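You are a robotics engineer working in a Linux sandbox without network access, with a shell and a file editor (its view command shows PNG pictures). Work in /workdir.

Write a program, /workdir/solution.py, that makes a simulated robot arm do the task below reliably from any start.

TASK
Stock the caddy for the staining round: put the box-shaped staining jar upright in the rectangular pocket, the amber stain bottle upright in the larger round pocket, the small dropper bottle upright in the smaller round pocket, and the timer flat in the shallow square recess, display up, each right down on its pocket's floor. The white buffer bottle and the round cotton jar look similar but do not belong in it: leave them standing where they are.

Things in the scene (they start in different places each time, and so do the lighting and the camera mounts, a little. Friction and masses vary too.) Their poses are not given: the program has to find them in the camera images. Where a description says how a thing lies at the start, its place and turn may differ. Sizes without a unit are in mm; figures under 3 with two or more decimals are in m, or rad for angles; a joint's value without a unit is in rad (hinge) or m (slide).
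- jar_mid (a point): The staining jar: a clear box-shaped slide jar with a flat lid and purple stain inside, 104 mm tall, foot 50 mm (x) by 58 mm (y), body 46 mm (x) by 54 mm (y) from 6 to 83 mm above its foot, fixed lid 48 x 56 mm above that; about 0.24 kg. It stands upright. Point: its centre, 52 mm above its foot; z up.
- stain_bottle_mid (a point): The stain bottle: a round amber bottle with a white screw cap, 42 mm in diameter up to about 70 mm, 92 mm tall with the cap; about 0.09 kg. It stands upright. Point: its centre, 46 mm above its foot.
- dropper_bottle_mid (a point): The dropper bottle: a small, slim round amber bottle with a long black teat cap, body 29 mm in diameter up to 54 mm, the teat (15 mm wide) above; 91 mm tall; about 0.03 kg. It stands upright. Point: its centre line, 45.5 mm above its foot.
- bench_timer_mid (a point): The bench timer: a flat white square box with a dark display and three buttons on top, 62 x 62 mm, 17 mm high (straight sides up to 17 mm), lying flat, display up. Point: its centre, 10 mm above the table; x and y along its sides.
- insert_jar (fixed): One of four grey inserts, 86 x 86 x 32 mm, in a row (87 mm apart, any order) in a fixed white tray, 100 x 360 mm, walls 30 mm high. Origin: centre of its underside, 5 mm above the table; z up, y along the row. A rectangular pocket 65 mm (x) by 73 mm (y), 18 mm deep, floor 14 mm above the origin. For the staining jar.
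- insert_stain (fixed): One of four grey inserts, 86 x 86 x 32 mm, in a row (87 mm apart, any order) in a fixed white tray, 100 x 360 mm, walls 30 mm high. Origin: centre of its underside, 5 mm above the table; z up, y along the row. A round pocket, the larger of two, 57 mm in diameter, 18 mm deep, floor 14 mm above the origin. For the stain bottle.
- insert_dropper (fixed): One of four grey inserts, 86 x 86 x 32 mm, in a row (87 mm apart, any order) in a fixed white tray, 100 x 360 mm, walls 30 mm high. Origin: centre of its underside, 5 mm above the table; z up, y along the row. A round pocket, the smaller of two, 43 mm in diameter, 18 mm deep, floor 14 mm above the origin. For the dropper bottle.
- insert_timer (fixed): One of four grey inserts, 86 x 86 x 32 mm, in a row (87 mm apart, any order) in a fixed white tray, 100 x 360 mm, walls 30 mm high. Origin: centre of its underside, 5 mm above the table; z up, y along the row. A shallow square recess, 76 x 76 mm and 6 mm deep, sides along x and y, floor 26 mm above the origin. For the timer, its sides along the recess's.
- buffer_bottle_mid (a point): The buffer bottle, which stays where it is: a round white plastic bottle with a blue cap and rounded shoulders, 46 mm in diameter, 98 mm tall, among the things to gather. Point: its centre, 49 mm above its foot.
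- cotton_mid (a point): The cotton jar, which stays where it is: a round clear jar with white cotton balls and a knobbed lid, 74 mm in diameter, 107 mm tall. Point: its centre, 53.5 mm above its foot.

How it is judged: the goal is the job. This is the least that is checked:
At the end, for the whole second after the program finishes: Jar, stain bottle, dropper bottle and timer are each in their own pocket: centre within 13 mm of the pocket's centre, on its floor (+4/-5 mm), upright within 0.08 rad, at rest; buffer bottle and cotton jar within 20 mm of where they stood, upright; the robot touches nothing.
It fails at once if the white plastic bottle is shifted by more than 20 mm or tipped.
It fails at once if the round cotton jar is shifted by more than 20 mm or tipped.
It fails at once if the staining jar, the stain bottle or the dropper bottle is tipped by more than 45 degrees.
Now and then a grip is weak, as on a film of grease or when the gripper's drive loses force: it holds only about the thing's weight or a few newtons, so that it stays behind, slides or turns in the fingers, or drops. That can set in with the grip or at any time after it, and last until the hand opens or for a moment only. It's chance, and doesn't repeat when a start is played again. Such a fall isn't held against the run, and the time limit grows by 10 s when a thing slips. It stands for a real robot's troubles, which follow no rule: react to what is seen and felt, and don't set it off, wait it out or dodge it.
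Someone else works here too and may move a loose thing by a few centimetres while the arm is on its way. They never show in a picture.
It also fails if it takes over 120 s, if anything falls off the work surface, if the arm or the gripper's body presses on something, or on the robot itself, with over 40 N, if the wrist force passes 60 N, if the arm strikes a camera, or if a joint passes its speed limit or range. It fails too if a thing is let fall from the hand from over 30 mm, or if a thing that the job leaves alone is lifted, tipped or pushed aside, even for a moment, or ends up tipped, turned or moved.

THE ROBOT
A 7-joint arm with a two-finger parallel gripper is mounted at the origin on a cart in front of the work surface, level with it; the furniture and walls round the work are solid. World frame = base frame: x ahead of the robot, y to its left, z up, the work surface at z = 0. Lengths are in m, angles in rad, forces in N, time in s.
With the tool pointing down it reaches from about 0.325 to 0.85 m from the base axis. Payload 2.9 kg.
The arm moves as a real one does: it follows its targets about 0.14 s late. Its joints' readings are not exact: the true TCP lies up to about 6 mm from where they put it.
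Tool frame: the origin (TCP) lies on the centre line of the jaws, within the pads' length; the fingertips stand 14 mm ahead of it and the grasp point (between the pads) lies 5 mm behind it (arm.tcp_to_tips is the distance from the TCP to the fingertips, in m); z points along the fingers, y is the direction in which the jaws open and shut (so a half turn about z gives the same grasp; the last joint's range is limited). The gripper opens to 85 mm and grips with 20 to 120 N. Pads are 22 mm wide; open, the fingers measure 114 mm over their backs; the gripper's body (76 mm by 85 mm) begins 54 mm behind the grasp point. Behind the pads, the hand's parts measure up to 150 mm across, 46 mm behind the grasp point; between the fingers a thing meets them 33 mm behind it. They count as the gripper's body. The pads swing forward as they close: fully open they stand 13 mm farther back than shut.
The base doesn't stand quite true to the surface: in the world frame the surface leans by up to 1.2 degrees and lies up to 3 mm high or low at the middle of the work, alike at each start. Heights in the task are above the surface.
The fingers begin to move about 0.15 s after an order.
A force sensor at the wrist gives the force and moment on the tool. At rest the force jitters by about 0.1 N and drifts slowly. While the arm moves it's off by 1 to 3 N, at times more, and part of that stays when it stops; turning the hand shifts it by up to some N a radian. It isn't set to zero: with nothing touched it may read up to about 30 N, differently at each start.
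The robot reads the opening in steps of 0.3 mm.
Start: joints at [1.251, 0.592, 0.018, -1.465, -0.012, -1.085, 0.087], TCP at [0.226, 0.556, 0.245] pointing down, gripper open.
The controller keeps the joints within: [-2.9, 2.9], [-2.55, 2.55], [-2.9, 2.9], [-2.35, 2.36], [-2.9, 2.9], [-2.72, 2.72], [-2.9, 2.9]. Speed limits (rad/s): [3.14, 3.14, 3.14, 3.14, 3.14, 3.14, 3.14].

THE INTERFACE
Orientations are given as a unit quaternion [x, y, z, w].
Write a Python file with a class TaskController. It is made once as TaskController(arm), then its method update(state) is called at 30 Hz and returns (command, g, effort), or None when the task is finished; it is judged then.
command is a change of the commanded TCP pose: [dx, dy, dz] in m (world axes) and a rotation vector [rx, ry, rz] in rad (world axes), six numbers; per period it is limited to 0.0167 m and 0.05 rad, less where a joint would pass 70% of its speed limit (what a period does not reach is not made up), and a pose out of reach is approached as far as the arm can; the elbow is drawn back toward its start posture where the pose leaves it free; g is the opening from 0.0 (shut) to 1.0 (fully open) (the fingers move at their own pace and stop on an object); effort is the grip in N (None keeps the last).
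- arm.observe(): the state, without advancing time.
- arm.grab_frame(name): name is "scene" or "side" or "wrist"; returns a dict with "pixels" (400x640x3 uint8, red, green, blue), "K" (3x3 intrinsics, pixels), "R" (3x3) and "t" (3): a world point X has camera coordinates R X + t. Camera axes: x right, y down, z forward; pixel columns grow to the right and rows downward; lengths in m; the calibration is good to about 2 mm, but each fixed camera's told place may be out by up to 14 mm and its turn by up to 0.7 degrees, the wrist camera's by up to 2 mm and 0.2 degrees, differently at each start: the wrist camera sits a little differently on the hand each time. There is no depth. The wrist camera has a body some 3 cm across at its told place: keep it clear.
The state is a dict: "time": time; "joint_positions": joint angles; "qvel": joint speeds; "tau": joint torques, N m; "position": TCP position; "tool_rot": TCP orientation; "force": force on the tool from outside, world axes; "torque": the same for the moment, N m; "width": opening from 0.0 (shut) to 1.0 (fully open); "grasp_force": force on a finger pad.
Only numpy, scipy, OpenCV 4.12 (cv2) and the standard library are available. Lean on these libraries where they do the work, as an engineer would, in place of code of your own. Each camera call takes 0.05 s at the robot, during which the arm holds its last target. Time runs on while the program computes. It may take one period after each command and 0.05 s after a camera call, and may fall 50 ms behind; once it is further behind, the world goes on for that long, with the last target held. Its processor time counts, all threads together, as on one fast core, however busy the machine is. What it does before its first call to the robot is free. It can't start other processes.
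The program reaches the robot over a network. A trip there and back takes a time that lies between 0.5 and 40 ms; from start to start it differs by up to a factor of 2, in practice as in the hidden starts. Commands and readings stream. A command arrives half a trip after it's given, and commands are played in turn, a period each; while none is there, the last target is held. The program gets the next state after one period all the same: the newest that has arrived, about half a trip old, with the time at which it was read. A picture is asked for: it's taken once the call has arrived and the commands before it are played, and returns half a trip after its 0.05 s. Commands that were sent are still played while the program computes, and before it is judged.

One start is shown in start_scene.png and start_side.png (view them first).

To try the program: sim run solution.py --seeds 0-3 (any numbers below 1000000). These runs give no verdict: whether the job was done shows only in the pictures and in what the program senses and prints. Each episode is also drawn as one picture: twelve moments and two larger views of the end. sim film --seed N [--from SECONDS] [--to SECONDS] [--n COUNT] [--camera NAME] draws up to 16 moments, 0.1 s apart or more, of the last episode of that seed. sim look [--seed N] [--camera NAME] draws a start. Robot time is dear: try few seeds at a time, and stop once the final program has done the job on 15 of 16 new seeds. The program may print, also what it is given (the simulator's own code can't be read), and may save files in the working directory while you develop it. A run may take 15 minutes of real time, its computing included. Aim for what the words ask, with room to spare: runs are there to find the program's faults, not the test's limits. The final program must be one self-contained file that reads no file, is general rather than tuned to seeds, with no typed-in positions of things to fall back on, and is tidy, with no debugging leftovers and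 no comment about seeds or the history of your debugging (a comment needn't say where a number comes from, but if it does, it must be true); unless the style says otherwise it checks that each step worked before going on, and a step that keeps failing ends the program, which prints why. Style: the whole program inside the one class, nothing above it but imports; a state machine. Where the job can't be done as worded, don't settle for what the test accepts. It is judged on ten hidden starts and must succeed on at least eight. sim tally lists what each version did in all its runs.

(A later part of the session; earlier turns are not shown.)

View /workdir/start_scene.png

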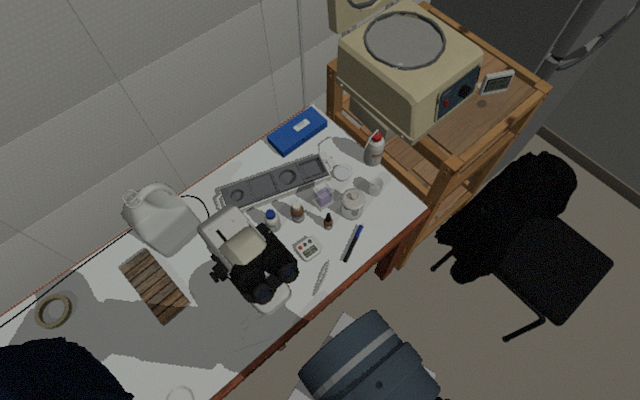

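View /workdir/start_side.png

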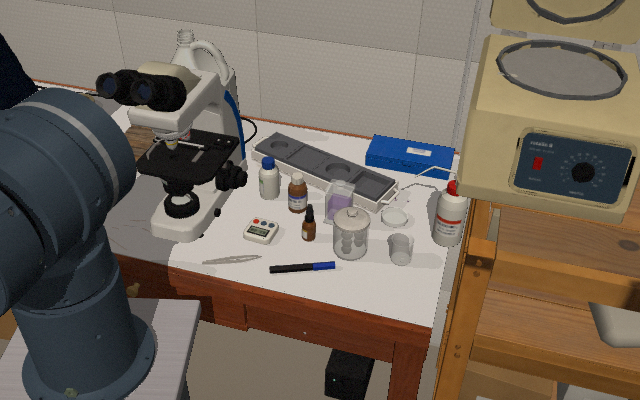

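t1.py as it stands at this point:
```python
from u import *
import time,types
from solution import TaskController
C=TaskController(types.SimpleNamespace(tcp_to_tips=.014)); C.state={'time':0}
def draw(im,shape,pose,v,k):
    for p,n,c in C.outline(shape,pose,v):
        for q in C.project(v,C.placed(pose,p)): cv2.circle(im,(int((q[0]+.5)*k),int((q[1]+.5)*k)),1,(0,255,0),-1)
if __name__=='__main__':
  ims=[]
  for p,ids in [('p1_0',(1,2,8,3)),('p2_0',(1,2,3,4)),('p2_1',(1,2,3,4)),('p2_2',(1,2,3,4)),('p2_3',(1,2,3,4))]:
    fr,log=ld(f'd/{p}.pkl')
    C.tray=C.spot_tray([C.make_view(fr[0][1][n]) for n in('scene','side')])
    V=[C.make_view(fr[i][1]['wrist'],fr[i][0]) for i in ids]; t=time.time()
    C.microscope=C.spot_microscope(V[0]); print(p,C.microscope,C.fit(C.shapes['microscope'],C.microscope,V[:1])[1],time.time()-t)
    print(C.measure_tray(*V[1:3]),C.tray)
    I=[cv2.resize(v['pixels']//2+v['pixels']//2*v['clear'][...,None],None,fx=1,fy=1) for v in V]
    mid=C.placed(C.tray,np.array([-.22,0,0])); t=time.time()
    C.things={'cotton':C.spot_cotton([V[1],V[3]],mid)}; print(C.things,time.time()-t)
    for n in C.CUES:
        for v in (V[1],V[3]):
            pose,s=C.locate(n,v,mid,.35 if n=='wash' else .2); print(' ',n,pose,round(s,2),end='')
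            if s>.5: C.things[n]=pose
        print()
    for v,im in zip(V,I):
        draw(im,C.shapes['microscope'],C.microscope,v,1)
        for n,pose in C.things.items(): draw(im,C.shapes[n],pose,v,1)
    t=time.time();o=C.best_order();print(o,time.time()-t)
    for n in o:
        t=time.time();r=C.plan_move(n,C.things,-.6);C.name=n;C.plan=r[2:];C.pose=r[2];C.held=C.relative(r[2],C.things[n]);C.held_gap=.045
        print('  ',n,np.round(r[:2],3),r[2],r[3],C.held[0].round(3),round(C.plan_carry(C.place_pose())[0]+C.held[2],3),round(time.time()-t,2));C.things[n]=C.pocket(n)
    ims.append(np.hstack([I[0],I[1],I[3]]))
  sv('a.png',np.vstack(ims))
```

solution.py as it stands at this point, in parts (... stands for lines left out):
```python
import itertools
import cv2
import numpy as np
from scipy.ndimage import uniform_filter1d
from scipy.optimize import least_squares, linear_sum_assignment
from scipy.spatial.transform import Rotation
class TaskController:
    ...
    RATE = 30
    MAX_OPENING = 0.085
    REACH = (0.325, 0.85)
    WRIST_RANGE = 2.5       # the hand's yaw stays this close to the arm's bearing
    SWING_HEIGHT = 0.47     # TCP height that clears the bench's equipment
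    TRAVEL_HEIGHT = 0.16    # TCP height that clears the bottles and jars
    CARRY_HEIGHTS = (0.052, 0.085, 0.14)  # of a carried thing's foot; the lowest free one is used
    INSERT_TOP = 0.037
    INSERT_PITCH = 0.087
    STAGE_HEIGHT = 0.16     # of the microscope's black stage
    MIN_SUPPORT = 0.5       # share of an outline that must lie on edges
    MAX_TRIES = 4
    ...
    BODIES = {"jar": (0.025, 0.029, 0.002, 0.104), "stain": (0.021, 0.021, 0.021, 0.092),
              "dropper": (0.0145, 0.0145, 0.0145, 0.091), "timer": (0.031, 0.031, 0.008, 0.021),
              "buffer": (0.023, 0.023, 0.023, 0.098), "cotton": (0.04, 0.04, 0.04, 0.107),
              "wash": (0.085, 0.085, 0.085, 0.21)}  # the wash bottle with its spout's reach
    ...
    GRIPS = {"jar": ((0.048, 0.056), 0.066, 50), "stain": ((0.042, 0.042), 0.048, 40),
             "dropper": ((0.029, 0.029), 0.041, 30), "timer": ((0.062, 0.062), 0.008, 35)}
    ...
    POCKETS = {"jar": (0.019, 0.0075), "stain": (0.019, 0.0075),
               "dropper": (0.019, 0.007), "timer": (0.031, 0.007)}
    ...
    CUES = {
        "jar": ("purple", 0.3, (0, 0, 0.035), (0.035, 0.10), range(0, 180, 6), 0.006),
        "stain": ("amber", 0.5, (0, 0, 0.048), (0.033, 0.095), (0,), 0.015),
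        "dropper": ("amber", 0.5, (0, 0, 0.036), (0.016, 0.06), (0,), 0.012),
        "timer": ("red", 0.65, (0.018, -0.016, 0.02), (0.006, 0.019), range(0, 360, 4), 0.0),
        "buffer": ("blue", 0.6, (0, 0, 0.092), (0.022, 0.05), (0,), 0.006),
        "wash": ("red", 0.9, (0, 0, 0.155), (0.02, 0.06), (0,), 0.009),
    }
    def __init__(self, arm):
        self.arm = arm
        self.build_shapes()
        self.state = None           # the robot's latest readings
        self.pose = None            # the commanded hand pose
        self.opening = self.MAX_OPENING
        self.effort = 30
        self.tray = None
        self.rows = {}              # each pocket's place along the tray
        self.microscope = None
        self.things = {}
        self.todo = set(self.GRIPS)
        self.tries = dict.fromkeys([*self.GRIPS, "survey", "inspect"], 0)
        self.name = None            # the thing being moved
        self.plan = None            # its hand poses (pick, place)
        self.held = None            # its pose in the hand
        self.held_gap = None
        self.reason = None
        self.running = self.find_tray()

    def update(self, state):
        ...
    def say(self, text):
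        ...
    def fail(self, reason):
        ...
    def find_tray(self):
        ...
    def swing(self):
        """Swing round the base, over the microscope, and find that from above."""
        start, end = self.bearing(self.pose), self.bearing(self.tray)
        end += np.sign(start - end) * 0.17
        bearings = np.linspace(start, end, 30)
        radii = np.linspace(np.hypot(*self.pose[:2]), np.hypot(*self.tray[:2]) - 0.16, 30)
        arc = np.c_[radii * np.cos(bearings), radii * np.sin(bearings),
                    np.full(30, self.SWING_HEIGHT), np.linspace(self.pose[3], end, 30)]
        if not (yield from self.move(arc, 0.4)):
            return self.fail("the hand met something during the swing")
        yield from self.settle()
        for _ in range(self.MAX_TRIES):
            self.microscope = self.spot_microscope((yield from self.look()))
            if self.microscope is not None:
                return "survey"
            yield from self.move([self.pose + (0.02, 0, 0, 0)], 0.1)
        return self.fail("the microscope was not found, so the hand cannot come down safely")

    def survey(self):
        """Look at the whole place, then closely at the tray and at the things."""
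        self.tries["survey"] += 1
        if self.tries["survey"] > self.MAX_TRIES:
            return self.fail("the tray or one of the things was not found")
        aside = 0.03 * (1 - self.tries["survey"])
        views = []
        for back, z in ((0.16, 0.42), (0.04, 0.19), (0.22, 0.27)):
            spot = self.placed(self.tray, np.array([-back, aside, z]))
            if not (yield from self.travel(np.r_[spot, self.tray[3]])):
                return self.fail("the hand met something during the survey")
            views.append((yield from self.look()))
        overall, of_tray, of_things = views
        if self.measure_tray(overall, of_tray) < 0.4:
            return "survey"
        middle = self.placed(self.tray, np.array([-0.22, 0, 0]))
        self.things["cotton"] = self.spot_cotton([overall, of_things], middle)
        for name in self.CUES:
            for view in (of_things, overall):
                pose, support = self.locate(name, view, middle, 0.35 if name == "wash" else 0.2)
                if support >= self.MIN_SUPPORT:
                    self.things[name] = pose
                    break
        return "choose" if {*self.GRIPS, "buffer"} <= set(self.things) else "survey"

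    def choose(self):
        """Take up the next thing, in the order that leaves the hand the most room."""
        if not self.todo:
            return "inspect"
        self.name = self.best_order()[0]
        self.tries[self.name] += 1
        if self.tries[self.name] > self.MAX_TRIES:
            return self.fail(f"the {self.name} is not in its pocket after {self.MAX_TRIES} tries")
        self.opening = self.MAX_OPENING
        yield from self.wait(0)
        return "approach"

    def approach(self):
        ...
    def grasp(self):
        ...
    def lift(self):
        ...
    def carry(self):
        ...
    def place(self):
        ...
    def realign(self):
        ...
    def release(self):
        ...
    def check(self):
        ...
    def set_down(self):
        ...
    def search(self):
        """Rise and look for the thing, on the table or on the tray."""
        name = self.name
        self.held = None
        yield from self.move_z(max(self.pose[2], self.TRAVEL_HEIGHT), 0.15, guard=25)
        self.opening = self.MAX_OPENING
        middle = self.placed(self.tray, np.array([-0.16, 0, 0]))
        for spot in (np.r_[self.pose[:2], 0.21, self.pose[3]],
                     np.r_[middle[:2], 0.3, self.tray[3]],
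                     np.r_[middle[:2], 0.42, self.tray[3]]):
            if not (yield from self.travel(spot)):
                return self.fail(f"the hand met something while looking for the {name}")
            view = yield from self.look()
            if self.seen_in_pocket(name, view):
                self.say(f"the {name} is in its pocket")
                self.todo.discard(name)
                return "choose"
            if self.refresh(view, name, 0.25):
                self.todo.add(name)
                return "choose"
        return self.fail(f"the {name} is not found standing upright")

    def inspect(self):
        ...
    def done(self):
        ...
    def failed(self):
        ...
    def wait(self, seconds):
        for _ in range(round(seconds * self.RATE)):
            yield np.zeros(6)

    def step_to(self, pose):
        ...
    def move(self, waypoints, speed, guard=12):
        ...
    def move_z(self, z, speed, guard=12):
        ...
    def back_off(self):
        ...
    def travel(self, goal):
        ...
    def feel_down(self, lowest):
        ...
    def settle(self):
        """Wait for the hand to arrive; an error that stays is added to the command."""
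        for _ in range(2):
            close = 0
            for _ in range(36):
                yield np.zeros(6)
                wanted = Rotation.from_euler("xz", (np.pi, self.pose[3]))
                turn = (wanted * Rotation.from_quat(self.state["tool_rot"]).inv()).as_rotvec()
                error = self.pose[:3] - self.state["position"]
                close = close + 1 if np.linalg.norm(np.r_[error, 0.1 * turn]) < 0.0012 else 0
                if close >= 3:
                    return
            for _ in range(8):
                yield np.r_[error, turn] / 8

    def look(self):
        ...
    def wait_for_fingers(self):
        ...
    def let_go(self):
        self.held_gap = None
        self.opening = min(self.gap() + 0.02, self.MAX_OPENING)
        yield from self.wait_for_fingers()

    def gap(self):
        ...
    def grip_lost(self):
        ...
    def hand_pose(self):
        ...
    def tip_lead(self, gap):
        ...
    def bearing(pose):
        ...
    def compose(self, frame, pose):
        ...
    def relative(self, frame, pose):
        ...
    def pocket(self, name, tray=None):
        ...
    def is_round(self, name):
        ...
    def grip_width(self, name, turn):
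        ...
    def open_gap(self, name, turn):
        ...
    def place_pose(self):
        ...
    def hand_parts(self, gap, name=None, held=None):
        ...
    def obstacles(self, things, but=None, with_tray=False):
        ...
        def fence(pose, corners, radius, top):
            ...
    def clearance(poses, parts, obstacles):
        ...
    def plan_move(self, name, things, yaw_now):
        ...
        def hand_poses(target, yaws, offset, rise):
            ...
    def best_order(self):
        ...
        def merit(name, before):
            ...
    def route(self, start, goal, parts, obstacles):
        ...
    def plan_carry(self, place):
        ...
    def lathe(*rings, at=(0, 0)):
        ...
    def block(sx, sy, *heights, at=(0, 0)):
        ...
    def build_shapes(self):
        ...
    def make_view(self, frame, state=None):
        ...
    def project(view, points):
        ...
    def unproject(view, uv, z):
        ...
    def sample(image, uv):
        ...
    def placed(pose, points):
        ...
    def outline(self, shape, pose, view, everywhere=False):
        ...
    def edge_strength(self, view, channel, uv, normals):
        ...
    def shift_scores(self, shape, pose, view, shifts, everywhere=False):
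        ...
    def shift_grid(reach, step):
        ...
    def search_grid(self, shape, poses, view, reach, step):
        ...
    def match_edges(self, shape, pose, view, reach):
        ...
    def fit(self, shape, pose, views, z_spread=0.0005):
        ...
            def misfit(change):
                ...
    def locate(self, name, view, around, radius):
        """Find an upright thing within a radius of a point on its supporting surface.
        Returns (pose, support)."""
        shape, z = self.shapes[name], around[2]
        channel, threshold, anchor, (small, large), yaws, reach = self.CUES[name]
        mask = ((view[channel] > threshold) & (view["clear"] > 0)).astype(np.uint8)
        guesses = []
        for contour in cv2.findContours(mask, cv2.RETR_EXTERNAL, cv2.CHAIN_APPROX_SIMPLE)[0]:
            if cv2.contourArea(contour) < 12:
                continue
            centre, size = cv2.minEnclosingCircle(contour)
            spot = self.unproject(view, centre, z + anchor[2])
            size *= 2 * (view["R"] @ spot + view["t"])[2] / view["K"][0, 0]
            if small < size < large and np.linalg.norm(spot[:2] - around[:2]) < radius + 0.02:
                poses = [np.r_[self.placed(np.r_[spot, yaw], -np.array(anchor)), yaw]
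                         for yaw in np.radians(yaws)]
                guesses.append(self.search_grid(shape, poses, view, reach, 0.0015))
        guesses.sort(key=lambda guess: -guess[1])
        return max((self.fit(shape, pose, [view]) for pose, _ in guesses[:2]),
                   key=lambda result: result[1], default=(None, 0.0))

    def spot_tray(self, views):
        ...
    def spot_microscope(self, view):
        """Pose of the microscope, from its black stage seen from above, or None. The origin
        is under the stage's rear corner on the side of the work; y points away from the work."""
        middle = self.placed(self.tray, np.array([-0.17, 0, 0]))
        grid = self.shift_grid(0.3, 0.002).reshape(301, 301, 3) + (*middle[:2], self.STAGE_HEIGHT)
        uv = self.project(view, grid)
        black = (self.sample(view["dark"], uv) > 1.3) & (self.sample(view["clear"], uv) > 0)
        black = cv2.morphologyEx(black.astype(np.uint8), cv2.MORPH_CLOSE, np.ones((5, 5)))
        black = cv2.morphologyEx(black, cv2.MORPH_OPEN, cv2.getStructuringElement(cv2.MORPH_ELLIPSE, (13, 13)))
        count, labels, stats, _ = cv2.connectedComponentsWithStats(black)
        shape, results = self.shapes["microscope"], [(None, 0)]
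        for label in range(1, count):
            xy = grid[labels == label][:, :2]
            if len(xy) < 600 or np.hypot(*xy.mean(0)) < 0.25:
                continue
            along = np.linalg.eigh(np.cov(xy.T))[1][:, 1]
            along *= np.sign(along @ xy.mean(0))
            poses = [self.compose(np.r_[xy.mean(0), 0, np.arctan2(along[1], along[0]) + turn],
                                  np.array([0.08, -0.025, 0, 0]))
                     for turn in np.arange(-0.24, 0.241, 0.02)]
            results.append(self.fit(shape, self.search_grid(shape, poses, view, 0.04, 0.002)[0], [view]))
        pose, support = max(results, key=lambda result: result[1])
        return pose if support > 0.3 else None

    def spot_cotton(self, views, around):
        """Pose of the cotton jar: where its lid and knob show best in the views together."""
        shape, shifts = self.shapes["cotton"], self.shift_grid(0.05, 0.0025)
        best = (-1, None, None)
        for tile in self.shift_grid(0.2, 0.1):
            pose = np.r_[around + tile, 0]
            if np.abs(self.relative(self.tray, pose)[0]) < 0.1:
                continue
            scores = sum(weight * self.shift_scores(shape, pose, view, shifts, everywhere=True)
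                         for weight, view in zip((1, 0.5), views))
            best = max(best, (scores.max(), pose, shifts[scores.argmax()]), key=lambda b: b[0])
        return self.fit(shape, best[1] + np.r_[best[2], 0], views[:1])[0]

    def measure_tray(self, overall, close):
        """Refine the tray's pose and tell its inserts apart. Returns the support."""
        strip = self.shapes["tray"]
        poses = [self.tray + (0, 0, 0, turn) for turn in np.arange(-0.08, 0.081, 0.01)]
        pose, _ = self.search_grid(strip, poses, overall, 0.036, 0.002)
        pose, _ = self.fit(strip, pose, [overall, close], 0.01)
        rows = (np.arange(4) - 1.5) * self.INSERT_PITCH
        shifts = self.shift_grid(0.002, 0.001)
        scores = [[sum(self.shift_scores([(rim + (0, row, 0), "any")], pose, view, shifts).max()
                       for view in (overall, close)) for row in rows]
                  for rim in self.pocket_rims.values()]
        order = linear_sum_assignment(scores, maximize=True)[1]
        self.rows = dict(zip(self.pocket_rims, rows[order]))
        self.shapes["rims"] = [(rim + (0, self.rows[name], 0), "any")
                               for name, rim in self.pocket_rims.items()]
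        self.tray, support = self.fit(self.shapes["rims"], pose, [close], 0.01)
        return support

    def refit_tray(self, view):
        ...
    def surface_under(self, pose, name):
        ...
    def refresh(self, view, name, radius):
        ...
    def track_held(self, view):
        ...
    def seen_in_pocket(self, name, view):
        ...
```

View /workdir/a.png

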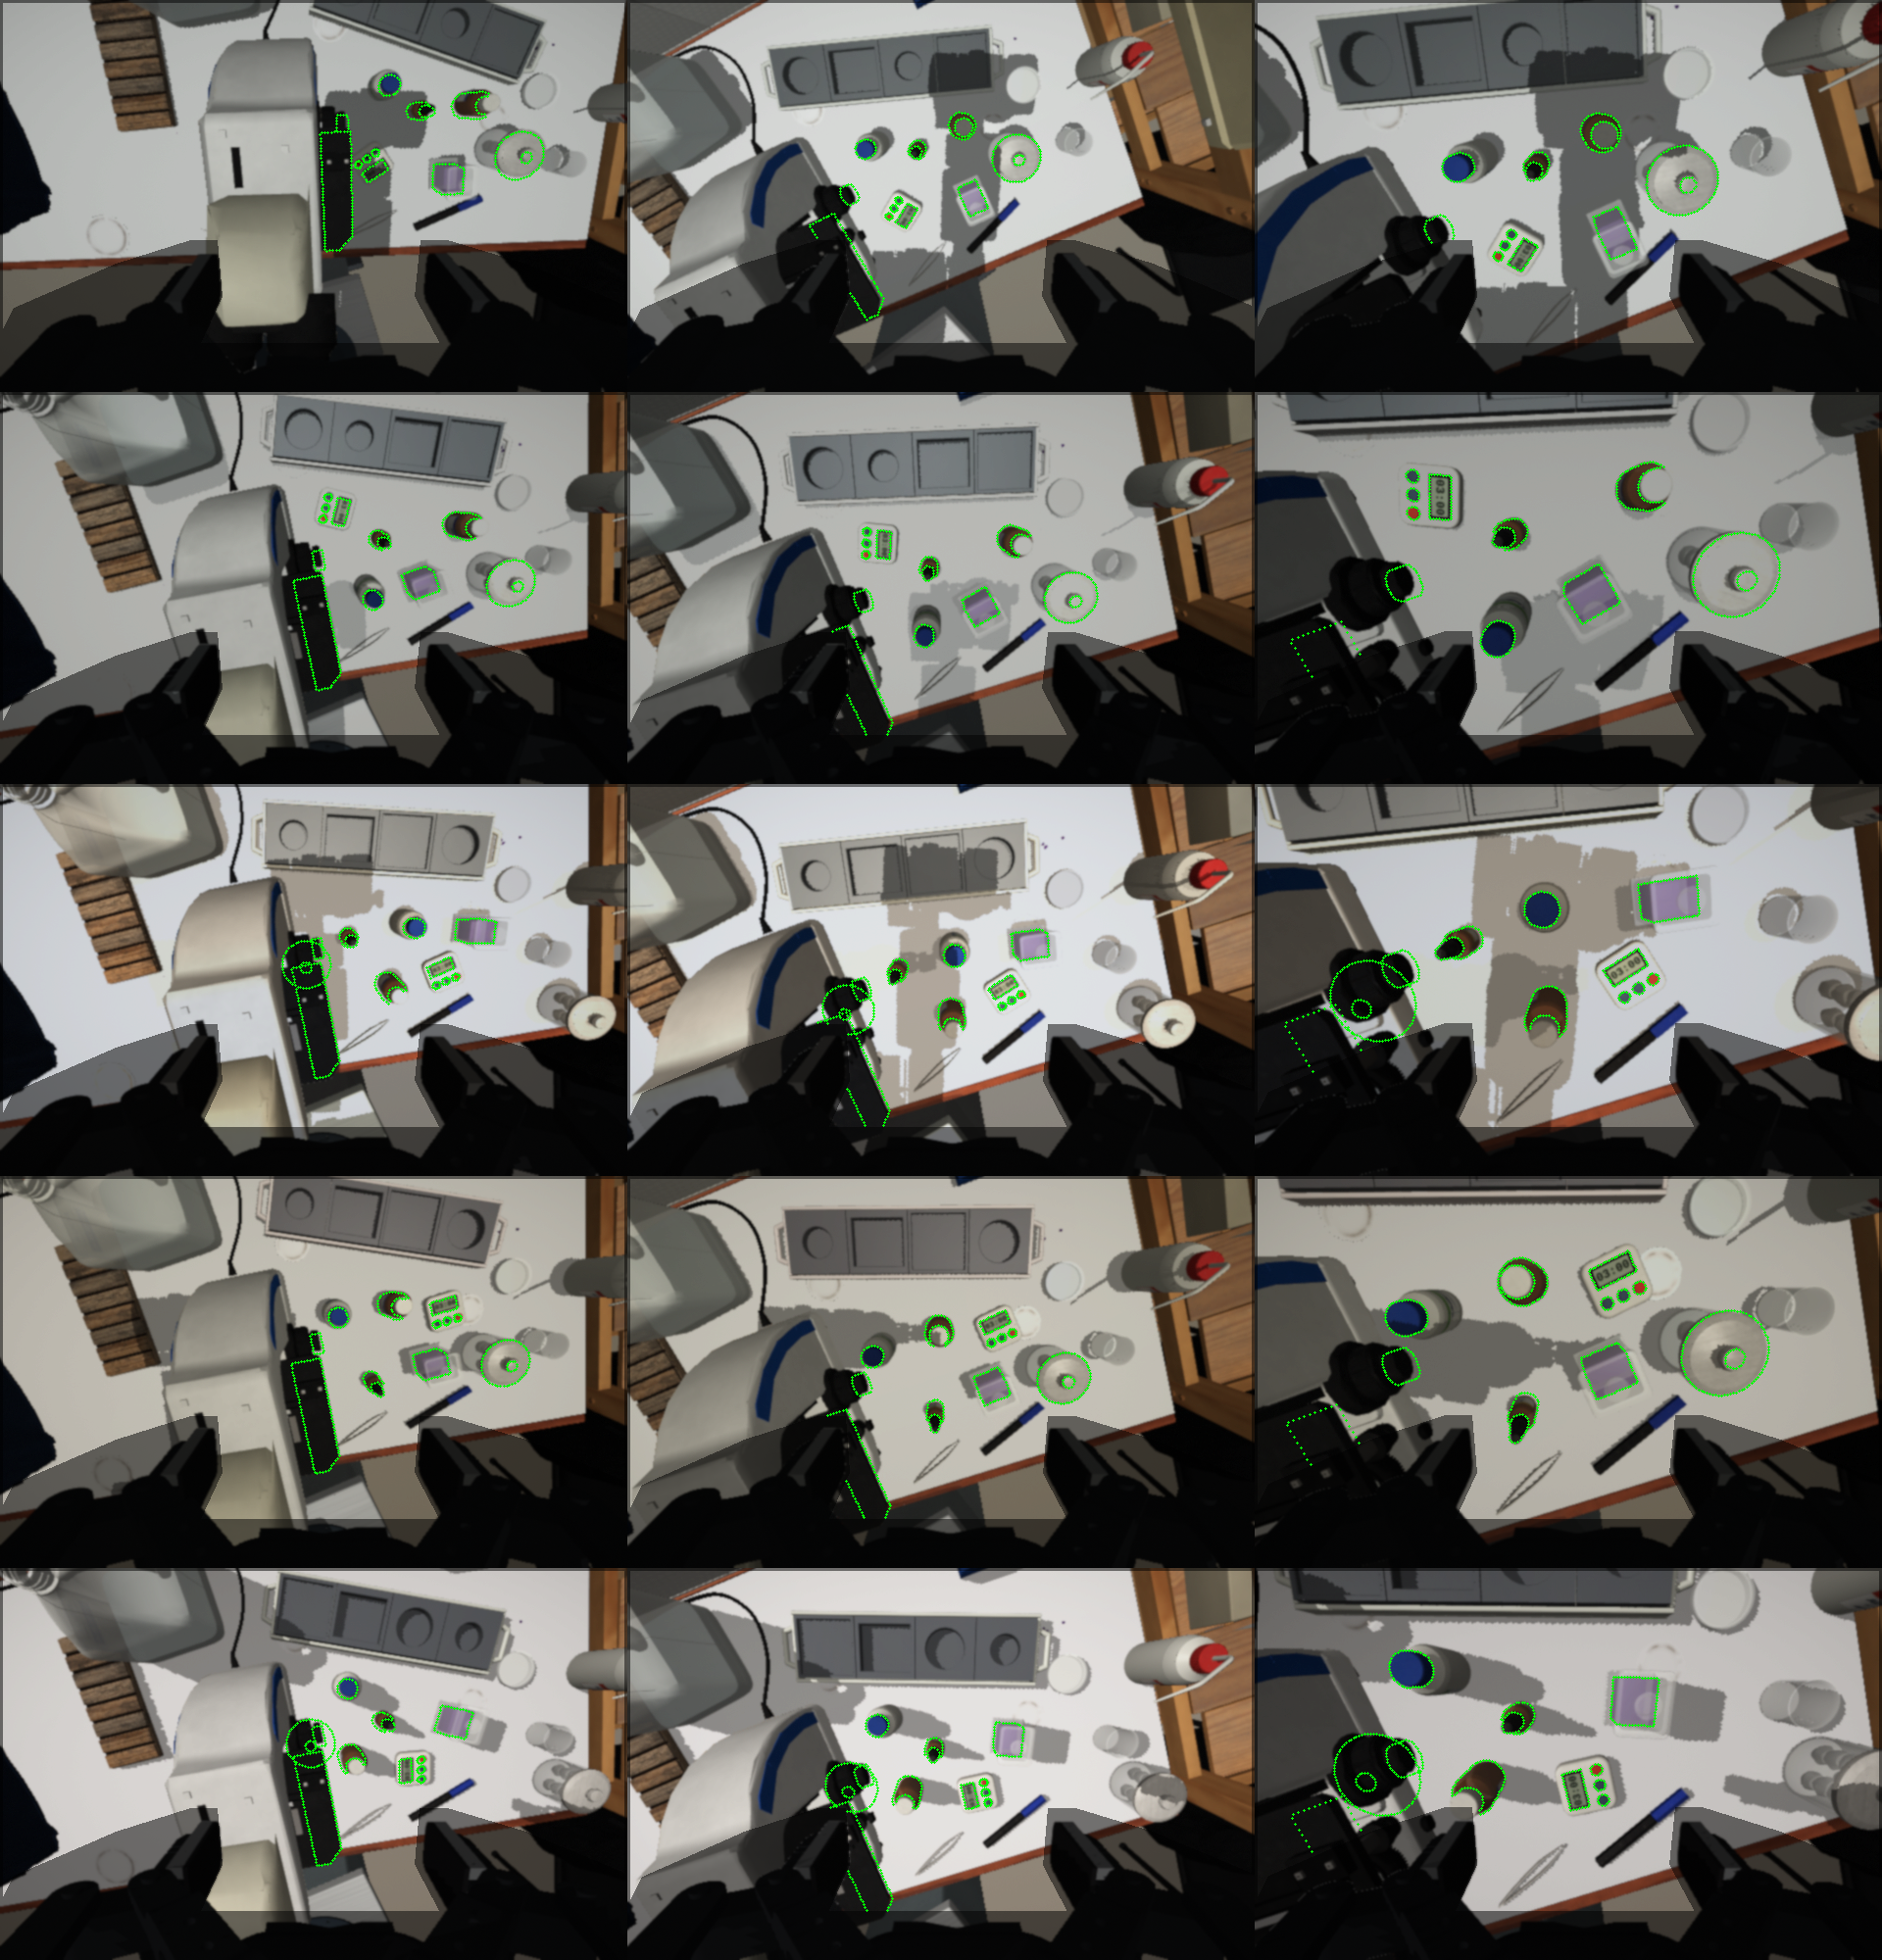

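```bash
cd /workdir; cat > ed.py <<'E'
def rep(*pairs):
    s=open('/workdir/solution.py').read()
    for a,b in pairs:
        if isinstance(a,tuple):
            i=s.index(a[0]); j=s.index(a[1],i); s=s[:i]+b+s[j:]
        else:
            assert s.count(a)==1,(s.count(a),a); s=s.replace(a,b)
    open('/workdir/solution.py','w').write(s)
E
python3 - <<'E'
from ed import rep
rep((('        aside = 0.03 * (1','    def choose'),'''        aside = 0.03 * (1 - self.tries["survey"])
        views = []
        for back, z in ((0.16, 0.42), (0.04, 0.19)):
            spot = self.placed(self.tray, np.array([-back, aside, z]))
            if not (yield from self.travel(np.r_[spot, self.tray[3]])):
                return self.fail("the hand met something during the survey")
            views.append((yield from self.look()))
        if self.measure_tray(*views) < 0.4:
            return "survey"
        self.spot_things(views[0])
        found = [pose for name, pose in self.things.items() if name in self.GRIPS]
        if not found:
            return "survey"
        self.middle = np.mean(found, axis=0)[:3]
        spot = self.placed(np.r_[self.middle, self.tray[3]], np.array([-0.02, 0, 0.27]))
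        if not (yield from self.travel(np.r_[spot, self.tray[3]])):
            return self.fail("the hand met something during the survey")
        close = yield from self.look()
        self.spot_things(close)
        self.things["cotton"] = self.spot_cotton([views[0], close, self.first_view])
        return "choose" if {*self.GRIPS, "buffer"} <= set(self.things) else "survey"

'''),
('''            self.microscope = self.spot_microscope((yield from self.look()))
''','''            self.first_view = yield from self.look()
            self.microscope = self.spot_microscope(self.first_view)
'''),
('''        self.microscope = None
''','''        self.microscope = None
        self.first_view = None      # the view from over the microscope
        self.middle = None          # of the things as they first stood
'''),
('''        self.held_gap = None
        self.reason''','''        self.held_gap = None
        self.path = None            # its way to the pocket
        self.reason'''),
(('    def spot_cotton','    def measure_tray'),'''    def spot_things(self, view):
        """Note the poses of the coloured things that the view shows before the tray."""
        around = self.placed(self.tray, np.array([-0.16, 0, 0]))
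        for name in self.CUES:
            pose, support = self.locate(name, view, around, 0.5 if name == "wash" else 0.25)
            if support >= (0.3 if name == "wash" else self.MIN_SUPPORT):
                self.things[name] = pose

    def spot_cotton(self, views):
        """Pose of the cotton jar: where its pale lid and knob show best in all views."""
        shape, shifts = self.shapes["cotton"], self.shift_grid(0.05, 0.003)
        best = (-1, None)
        for tile in self.shift_grid(0.2, 0.1):
            pose = np.r_[self.middle + tile, 0]
            scores = np.zeros(len(shifts))
            for weight, view in zip((1, 0.5, 0.5), views):
                lid = self.project(view, self.placed(pose, self.lathe((22, 92))) + shifts[:, None])
                pale = (self.sample(view["dark"], lid) < 1.2).mean(1)
                scores += weight * pale * self.shift_scores(shape, pose, view, shifts, everywhere=True)
            if scores.max() > best[0]:
                best = (scores.max(), pose + np.r_[shifts[scores.argmax()], 0])
        return self.fit(shape, best[1], views[:1])[0]

'''),
('support > 0.3 else None','support > 0.25 else None'),
('contourArea(contour) < 12','contourArea(contour) < 7'),
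('''        middle = self.placed(self.tray, np.array([-0.16, 0, 0]))
        for spot in (np.r_[self.pose[:2], 0.21, self.pose[3]],
                     np.r_[middle[:2], 0.3, self.tray[3]],
                     np.r_[middle[:2], 0.42, self.tray[3]]):''','''        between = (self.middle + self.tray[:3]) / 2
        for spot in (np.r_[self.pose[:2], 0.21, self.pose[3]],
                     np.r_[between[:2], 0.3, self.tray[3]],
                     np.r_[self.middle[:2], 0.36, self.tray[3]]):'''),
('''        yield from self.wait(0)
        return "approach"''','''        yield np.zeros(6)
        return "approach"'''))
s=open('t1.py').read()
a=s.index("    mid=C.placed");b=s.index("    for v,im in zip")
s=s[:a]+"""    C.things={};C.spot_things(V[1]);C.middle=np.mean([p for n,p in C.things.items() if n in C.GRIPS],0)[:3];C.spot_things(V[3]);t=time.time()
    C.things['cotton']=C.spot_cotton([V[1],V[3],V[0]]); print(C.middle,C.things['cotton'],C.things.get('wash'),time.time()-t)
"""+s[b:]
open('t1.py','w').write(s)
E
OMP_NUM_THREADS=1 python3 t1.py
cat > tail.py <<'E'


import pickle, os
_Base = TaskController
class _Arm:
    def __init__(s, arm, c): s.arm=arm; s.c=c; s.tcp_to_tips=arm.tcp_to_tips; s.n=0
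    def grab_frame(s, name):
        f=s.arm.grab_frame(name); c=s.c
        pickle.dump(dict(cam=name,frame=f,state=c.state,st=c.running.__name__,name=c.name,things=c.things,tray=c.tray,rows=c.rows,held=c.held,pose=c.pose,scope=c.microscope,middle=c.middle),open(f'{c.dir}/f{s.n:03d}.pkl','wb')); s.n+=1
        return f
class TaskController(_Base):
    def __init__(s, arm):
        s.dir=f"/workdir/d/r{len([d for d in os.listdir('/workdir/d') if d[0]=='r']):03d}"; os.mkdir(s.dir); print(s.dir)
        s.lf=open(s.dir+'/log.pkl','wb'); s.tf=open(s.dir+'/txt','w'); s.last=None
        _Base.__init__(s,_Arm(arm,s))
    def note(s,*a):
        with np.printoptions(precision=4,suppress=True): print(f"{s.state['time']:6.2f}",*a,file=s.tf,flush=True)
    def say(s,t): s.note('SAY',t); _Base.say(s,t)
    def update(s, st):
        r=_Base.update(s,st); n=s.running.__name__
        if n!=s.last: s.note(n,s.name,s.pose,'gap %.4f'%s.gap(),'gf %.1f'%st['grasp_force']); s.last=n
        pickle.dump((st,s.pose,n,s.name),s.lf); s.lf.flush()
        return r
    def refresh(s,v,n,r):
        o=s.things[n].copy(); k=_Base.refresh(s,v,n,r)
        if n==s.name: s.note('  refresh',n,k,(s.things[n]-o)*1000,'sup %.2f'%s.fit(s.shapes[n],s.things[n],[v])[1])
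        return k
    def track_held(s,v):
        k=_Base.track_held(s,v); e=s.compose(s.hand_pose(),s.held); p,u=s.fit(s.shapes[s.name],e,[v],.005); s.note('  held',k,(p-e)*1000,'sup %.2f'%u); return k
    def seen_in_pocket(s,n,v):
        k=_Base.seen_in_pocket(s,n,v); t=s.refit_tray(v); s.note('  inpocket',n,k,s.relative(s.pocket(n,t),s.things[n])*1000,'tray',(t-s.tray)*1000,'sup %.2f'%s.fit(s.shapes[n],s.things[n],[v])[1]); return k
    def feel_down(s,low):
        yield from _Base.feel_down(s,low); s.note('  felt %.1f mm above lowest'%((s.state['position'][2]-low)*1000))
    def plan_carry(s,p):
        r=_Base.plan_carry(s,p); s.note('  carry',round(r[0]+s.held[2],3),'room %.3f'%s.plan_move(s.name,s.things,s.pose[3])[0]); return r
E
cat > go.sh <<'E'
cat solution.py tail.py > dev.py; sim run dev.py --seeds $1
E
sh go.sh 0; cat d/r000/txt
```

```text
p1_0 [ 0.442  -0.2118 -0.     -0.2507] 0.4174757281553398 0.5188612937927246
0.7748344370860927 [ 0.5637 -0.3851 -0.0022 -0.6121]
[ 0.3739 -0.3436 -0.0022] [ 0.3207 -0.4593 -0.0022 -0.0022] [ 0.3468 -0.6454 -0.0021  0.0004] 0.5258967876434326
('stain', 'dropper', 'jar', 'timer') 0.09714055061340332
   stain [0.017 0.025] [ 0.4105 -0.4265  0.0574  0.4351] [ 0.6387 -0.2783  0.0765  0.4351] 0.0 0.05 0.02
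   dropper [0.014 0.024] [ 0.4272 -0.3421  0.0519  0.1733] [ 0.5387 -0.4207  0.0709  0.1733] 0.0 0.05 0.01
   jar [0.01  0.017] [ 0.3012 -0.3628  0.0731 -1.8295] [ 0.5887 -0.3495  0.0921 -0.6121] 0.0 0.138 0.17
   timer [0.008 0.007] [ 0.3635 -0.2589  0.0138 -1.2536] [ 0.4795 -0.505   0.0448 -2.1829] -0.016 0.05 0.02
p2_0 [ 0.4388 -0.2111  0.     -0.2564] 0.4 0.4445490837097168
0.7189542483660131 [ 0.5636 -0.3847 -0.0014 -0.557 ]
[ 0.4076 -0.3464 -0.0014] [ 0.2822 -0.4668 -0.0013 -0.0024] [ 0.3467 -0.6489 -0.0014 -0.0155] 0.5423264503479004
('stain', 'timer', 'dropper', 'jar') 0.09326028823852539
   stain [0.024 0.027] [ 0.3865 -0.4481  0.0582 -0.0334] [ 0.6326 -0.2739  0.0772 -0.0334] 0.0 0.051 0.0
   timer [0.012 0.018] [ 0.5124 -0.2779  0.0146 -0.6906] [ 0.5082 -0.5039  0.0455 -0.557 ] -0.016 0.051 0.01
   dropper [0.022 0.024] [ 0.4232 -0.3151  0.0527 -0.2952] [ 0.5866 -0.3478  0.0716  1.0138] 0.0 0.051 0.0
   jar [0.037 0.027] [ 0.327  -0.3489  0.0754 -1.6314] [ 0.5406 -0.4216  0.0943 -2.1278] 0.0 0.051 0.01
p2_1 [ 0.4453 -0.2123 -0.     -0.26  ] 0.36363636363636365 0.4321880340576172
0.6885245901639344 [ 0.5587 -0.3662 -0.     -0.5014]
[ 0.3558 -0.3524 -0.    ] [ 0.1565 -0.5597  0.      0.0019] [ 0.3476 -0.6468 -0.0001 -0.0184] 0.49416565895080566
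('dropper', 'jar', 'stain', 'timer') 0.09415864944458008
   dropper [0.014 0.021] [ 0.437  -0.2647  0.054  -1.5486] [ 0.6215 -0.2517  0.073  -1.2868] 0.0 0.052 0.02
   jar [0.041 0.027] [ 0.3579 -0.458   0.0766  1.1242] [ 0.5797 -0.328   0.0957  1.0694] 0.0 0.052 0.02
   stain [0.033 0.03 ] [ 0.3271 -0.2934  0.0595 -0.5014] [ 0.496  -0.4806  0.0786 -0.5014] 0.0 0.052 0.06
   timer [0.02  0.023] [ 0.3066 -0.3886  0.0159 -0.0092] [ 0.5378 -0.4043  0.0469  1.0694] 0.0 0.14 0.18
p2_2 [ 0.4411 -0.2092  0.     -0.2553] 0.4 0.4245491027832031
0.8311688311688312 [ 0.5741 -0.3848 -0.0011 -0.5905]
[ 0.3722 -0.3527 -0.0011] [ 0.2924 -0.4609 -0.0011 -0.0008] [ 0.3493 -0.6438 -0.0011 -0.0119] 0.49643445014953613
('dropper', 'stain', 'jar', 'timer') 0.09302020072937012
   dropper [0.033 0.028] [ 0.3331 -0.2655  0.0529 -1.6377] [ 0.6468 -0.2764  0.0719 -1.6377] 0.0 0.139 0.2
   stain [0.032 0.028] [ 0.4429 -0.3479  0.0585 -2.1613] [ 0.5014 -0.4932  0.0775 -2.1613] 0.0 0.051 0.01
   jar [0.028 0.027] [ 0.3232 -0.3674  0.0756 -1.7503] [ 0.5983 -0.3486  0.0946 -2.1613] 0.0 0.051 0.0
   timer [0.019 0.021] [ 0.3921 -0.4248  0.0148 -0.1503] [ 0.5499 -0.4209  0.0458  0.9802] 0.0 0.051 0.03
p2_3 [ 0.4389 -0.2116  0.     -0.2563] 0.4 0.4173743724822998
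0.740983606557377 [ 0.5535 -0.3802  0.     -0.6123]
[ 0.3636 -0.3294  0.    ] [ 0.1772 -0.5564  0.     -0.0031] [ 0.3455 -0.6481  0.     -0.0132] 0.4835398197174072
('dropper', 'stain', 'timer', 'jar') 0.09124016761779785
   dropper [0.015 0.025] [ 0.412  -0.3169  0.054  -0.3505] [ 0.4785 -0.487   0.073  -0.3505] 0.0 0.052 0.01
   stain [0.004 0.012] [ 0.3767 -0.2414  0.0595 -1.9213] [ 0.5285 -0.4158  0.0786 -1.9213] 0.0 0.052 0.0
   timer [0.022 0.027] [ 0.3079 -0.3307  0.0159 -0.3626] [ 0.6285 -0.2734  0.0469 -0.6123] 0.0 0.14 0.17
   jar [0.025 0.025] [ 0.3627 -0.4218  0.0767 -0.6396] [ 0.5785 -0.3446  0.0957 -2.183 ] 0.0 0.14 0.17
seed 0: stopped at 47.48 s: the force at the wrist passed 60 N (47.48 s, 2.62 s of it while the program computed)
  peaks (forces smoothed over 0.04 s; joint_speed as a share of its limit): {'wrist_N': 61.29, 'joint_speed': 0.36}
  printed:
    /workdir/d/r000
      31.4 s  the stain is in its pocket
      42.0 s  the dropper is in its pocket
seed 0 drawn, picture: /workdir/pics/film_7_0.png
1 run
  0.00 find_tray None [0.2236 0.5518 0.2374 1.1851] gap 0.0849 gf 0.0
  2.39 swing None [0.2243 0.5514 0.47   1.1837] gap 0.0849 gf 0.0
  7.06 survey None [ 0.4529 -0.2191  0.4696 -0.4508] gap 0.0849 gf 0.0
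 12.02 choose stain [ 0.3592 -0.333   0.268  -0.6121] gap 0.0849 gf 0.0
 12.91 approach stain [ 0.3593 -0.3333  0.2676 -0.6084] gap 0.0849 gf 0.0
 14.61   refresh stain True [ -0.2149  -2.0238   0.1124 -11.6582] sup 0.87
 15.60   refresh stain True [ 0.057  -0.0088  0.1882 -7.6752] sup 0.90
 15.60 grasp stain [ 0.4118 -0.4284  0.1141  0.4351] gap 0.0720 gf 0.0
 17.70   carry 0.05 room 0.015
 17.70 lift stain [ 0.4118 -0.4284  0.0582  0.4351] gap 0.0393 gf 41.7
 17.90 set_down stain [ 0.4104 -0.427   0.0561  0.4351] gap 0.0404 gf 5.0
 18.30   felt -1.8 mm above lowest
 18.80 search stain [ 0.4104 -0.427   0.0516  0.4351] gap 0.0607 gf 0.0
 20.67   inpocket stain False [-102.3349 -253.0747  -18.594   586.9242] tray [-0.2428  0.0378 -0.0879 -2.2509] sup 0.79
 20.67   refresh stain True [ 1.5045 -2.3818  0.0553 -3.6374] sup 0.79
 20.67 choose stain [ 0.4104 -0.427   0.21    0.4351] gap 0.0849 gf 0.0
 20.87 approach stain [ 0.4104 -0.427   0.2095  0.4351] gap 0.0849 gf 0.0
 22.07   refresh stain True [ 0.3992  0.0406  0.1821 -1.8862] sup 0.92
 22.07 grasp stain [ 0.4111 -0.4283  0.1143  0.4351] gap 0.0720 gf 0.0
 24.07   carry 0.05 room 0.015
 24.07 lift stain [ 0.4114 -0.4282  0.0585  0.4351] gap 0.0393 gf 40.8
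 25.03   held 0.0013854683314792754 [ 0.2627 -1.6054 -0.6799 -1.4054] sup 0.83
 25.03 carry stain [ 0.4118 -0.428   0.1095  0.4351] gap 0.0393 gf 40.5
 27.16 place stain [ 0.6388 -0.278   0.1095  0.4351] gap 0.0393 gf 40.5
 27.36   held 0.0003088586549274408 [ 0.4618 -1.6234 -0.3641  1.1475] sup 0.80
 29.76   felt 4.7 mm above lowest
 29.76 release stain [ 0.6389 -0.2781  0.0753  0.4351] gap 0.0393 gf 42.9
 31.16 check stain [ 0.6389 -0.2781  0.175   0.4351] gap 0.0593 gf 0.0
 31.36   inpocket stain True [ -1.4295   3.8463  -0.005  603.1279] tray [ 0.959  -5.9705  0.0292 -1.4749] sup 0.90
 31.36 SAY the stain is in its pocket
 31.36 choose dropper [ 0.6389 -0.2781  0.175   0.4351] gap 0.0593 gf 0.0
 31.46 approach dropper [ 0.6381 -0.2784  0.1749  0.4351] gap 0.0593 gf 0.0
 32.89   refresh dropper True [ 3.2684 -1.6538  0.015  -3.9915] sup 0.65
 33.86   refresh dropper True [ 0.5454  0.1375  0.0077 24.0689] sup 0.64
 33.86 grasp dropper [ 0.4312 -0.3433  0.113   0.4351] gap 0.0591 gf 0.0
 35.99   carry 0.05 room 0.014
 35.99 lift dropper [ 0.4316 -0.3432  0.0524  0.4351] gap 0.0255 gf 29.7
 36.99   held -0.0026641221791842 [  2.9658  -0.6995   2.7789 -14.6168] sup 0.47
 36.99 carry dropper [ 0.432  -0.3434  0.1041  0.4351] gap 0.0255 gf 29.5
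 38.23 place dropper [ 0.5389 -0.4204  0.1041  0.4351] gap 0.0255 gf 29.5
 38.42   held -0.003361691669168103 [ 1.1341 -0.7537  1.2638 19.2107] sup 0.17
 40.39   felt 4.9 mm above lowest
 40.39 release dropper [ 0.5392 -0.4205  0.0702  0.4351] gap 0.0255 gf 34.0
 41.83 check dropper [ 0.5392 -0.4205  0.175   0.4351] gap 0.0456 gf 0.0
 42.02   inpocket dropper True [ -0.2712   0.4087  -0.0223 596.9147] tray [ 0.5882 -2.2515 -0.5209 10.8393] sup 0.69
 42.02 SAY the dropper is in its pocket
 42.02 choose jar [ 0.5392 -0.4205  0.175   0.4351] gap 0.0456 gf 0.0
 42.12 approach jar [ 0.5385 -0.4204  0.175   0.438 ] gap 0.0456 gf 0.0
 43.78   refresh jar True [ 3.5681  2.1655  0.1168 -7.1624] sup 0.91
 44.62   refresh jar True [ 0.382  -0.1797  0.2451 -8.6459] sup 0.86
 44.62 grasp jar [ 0.3055 -0.364   0.126   1.3303] gap 0.0849 gf 0.0
 46.58   carry 0.138 room 0.010
 46.58 lift jar [ 0.3059 -0.3641  0.0739  1.3229] gap 0.0541 gf 53.7
 47.09 set_down jar [ 0.3042 -0.363   0.0727  1.3229] gap 0.0541 gf 52.9
```

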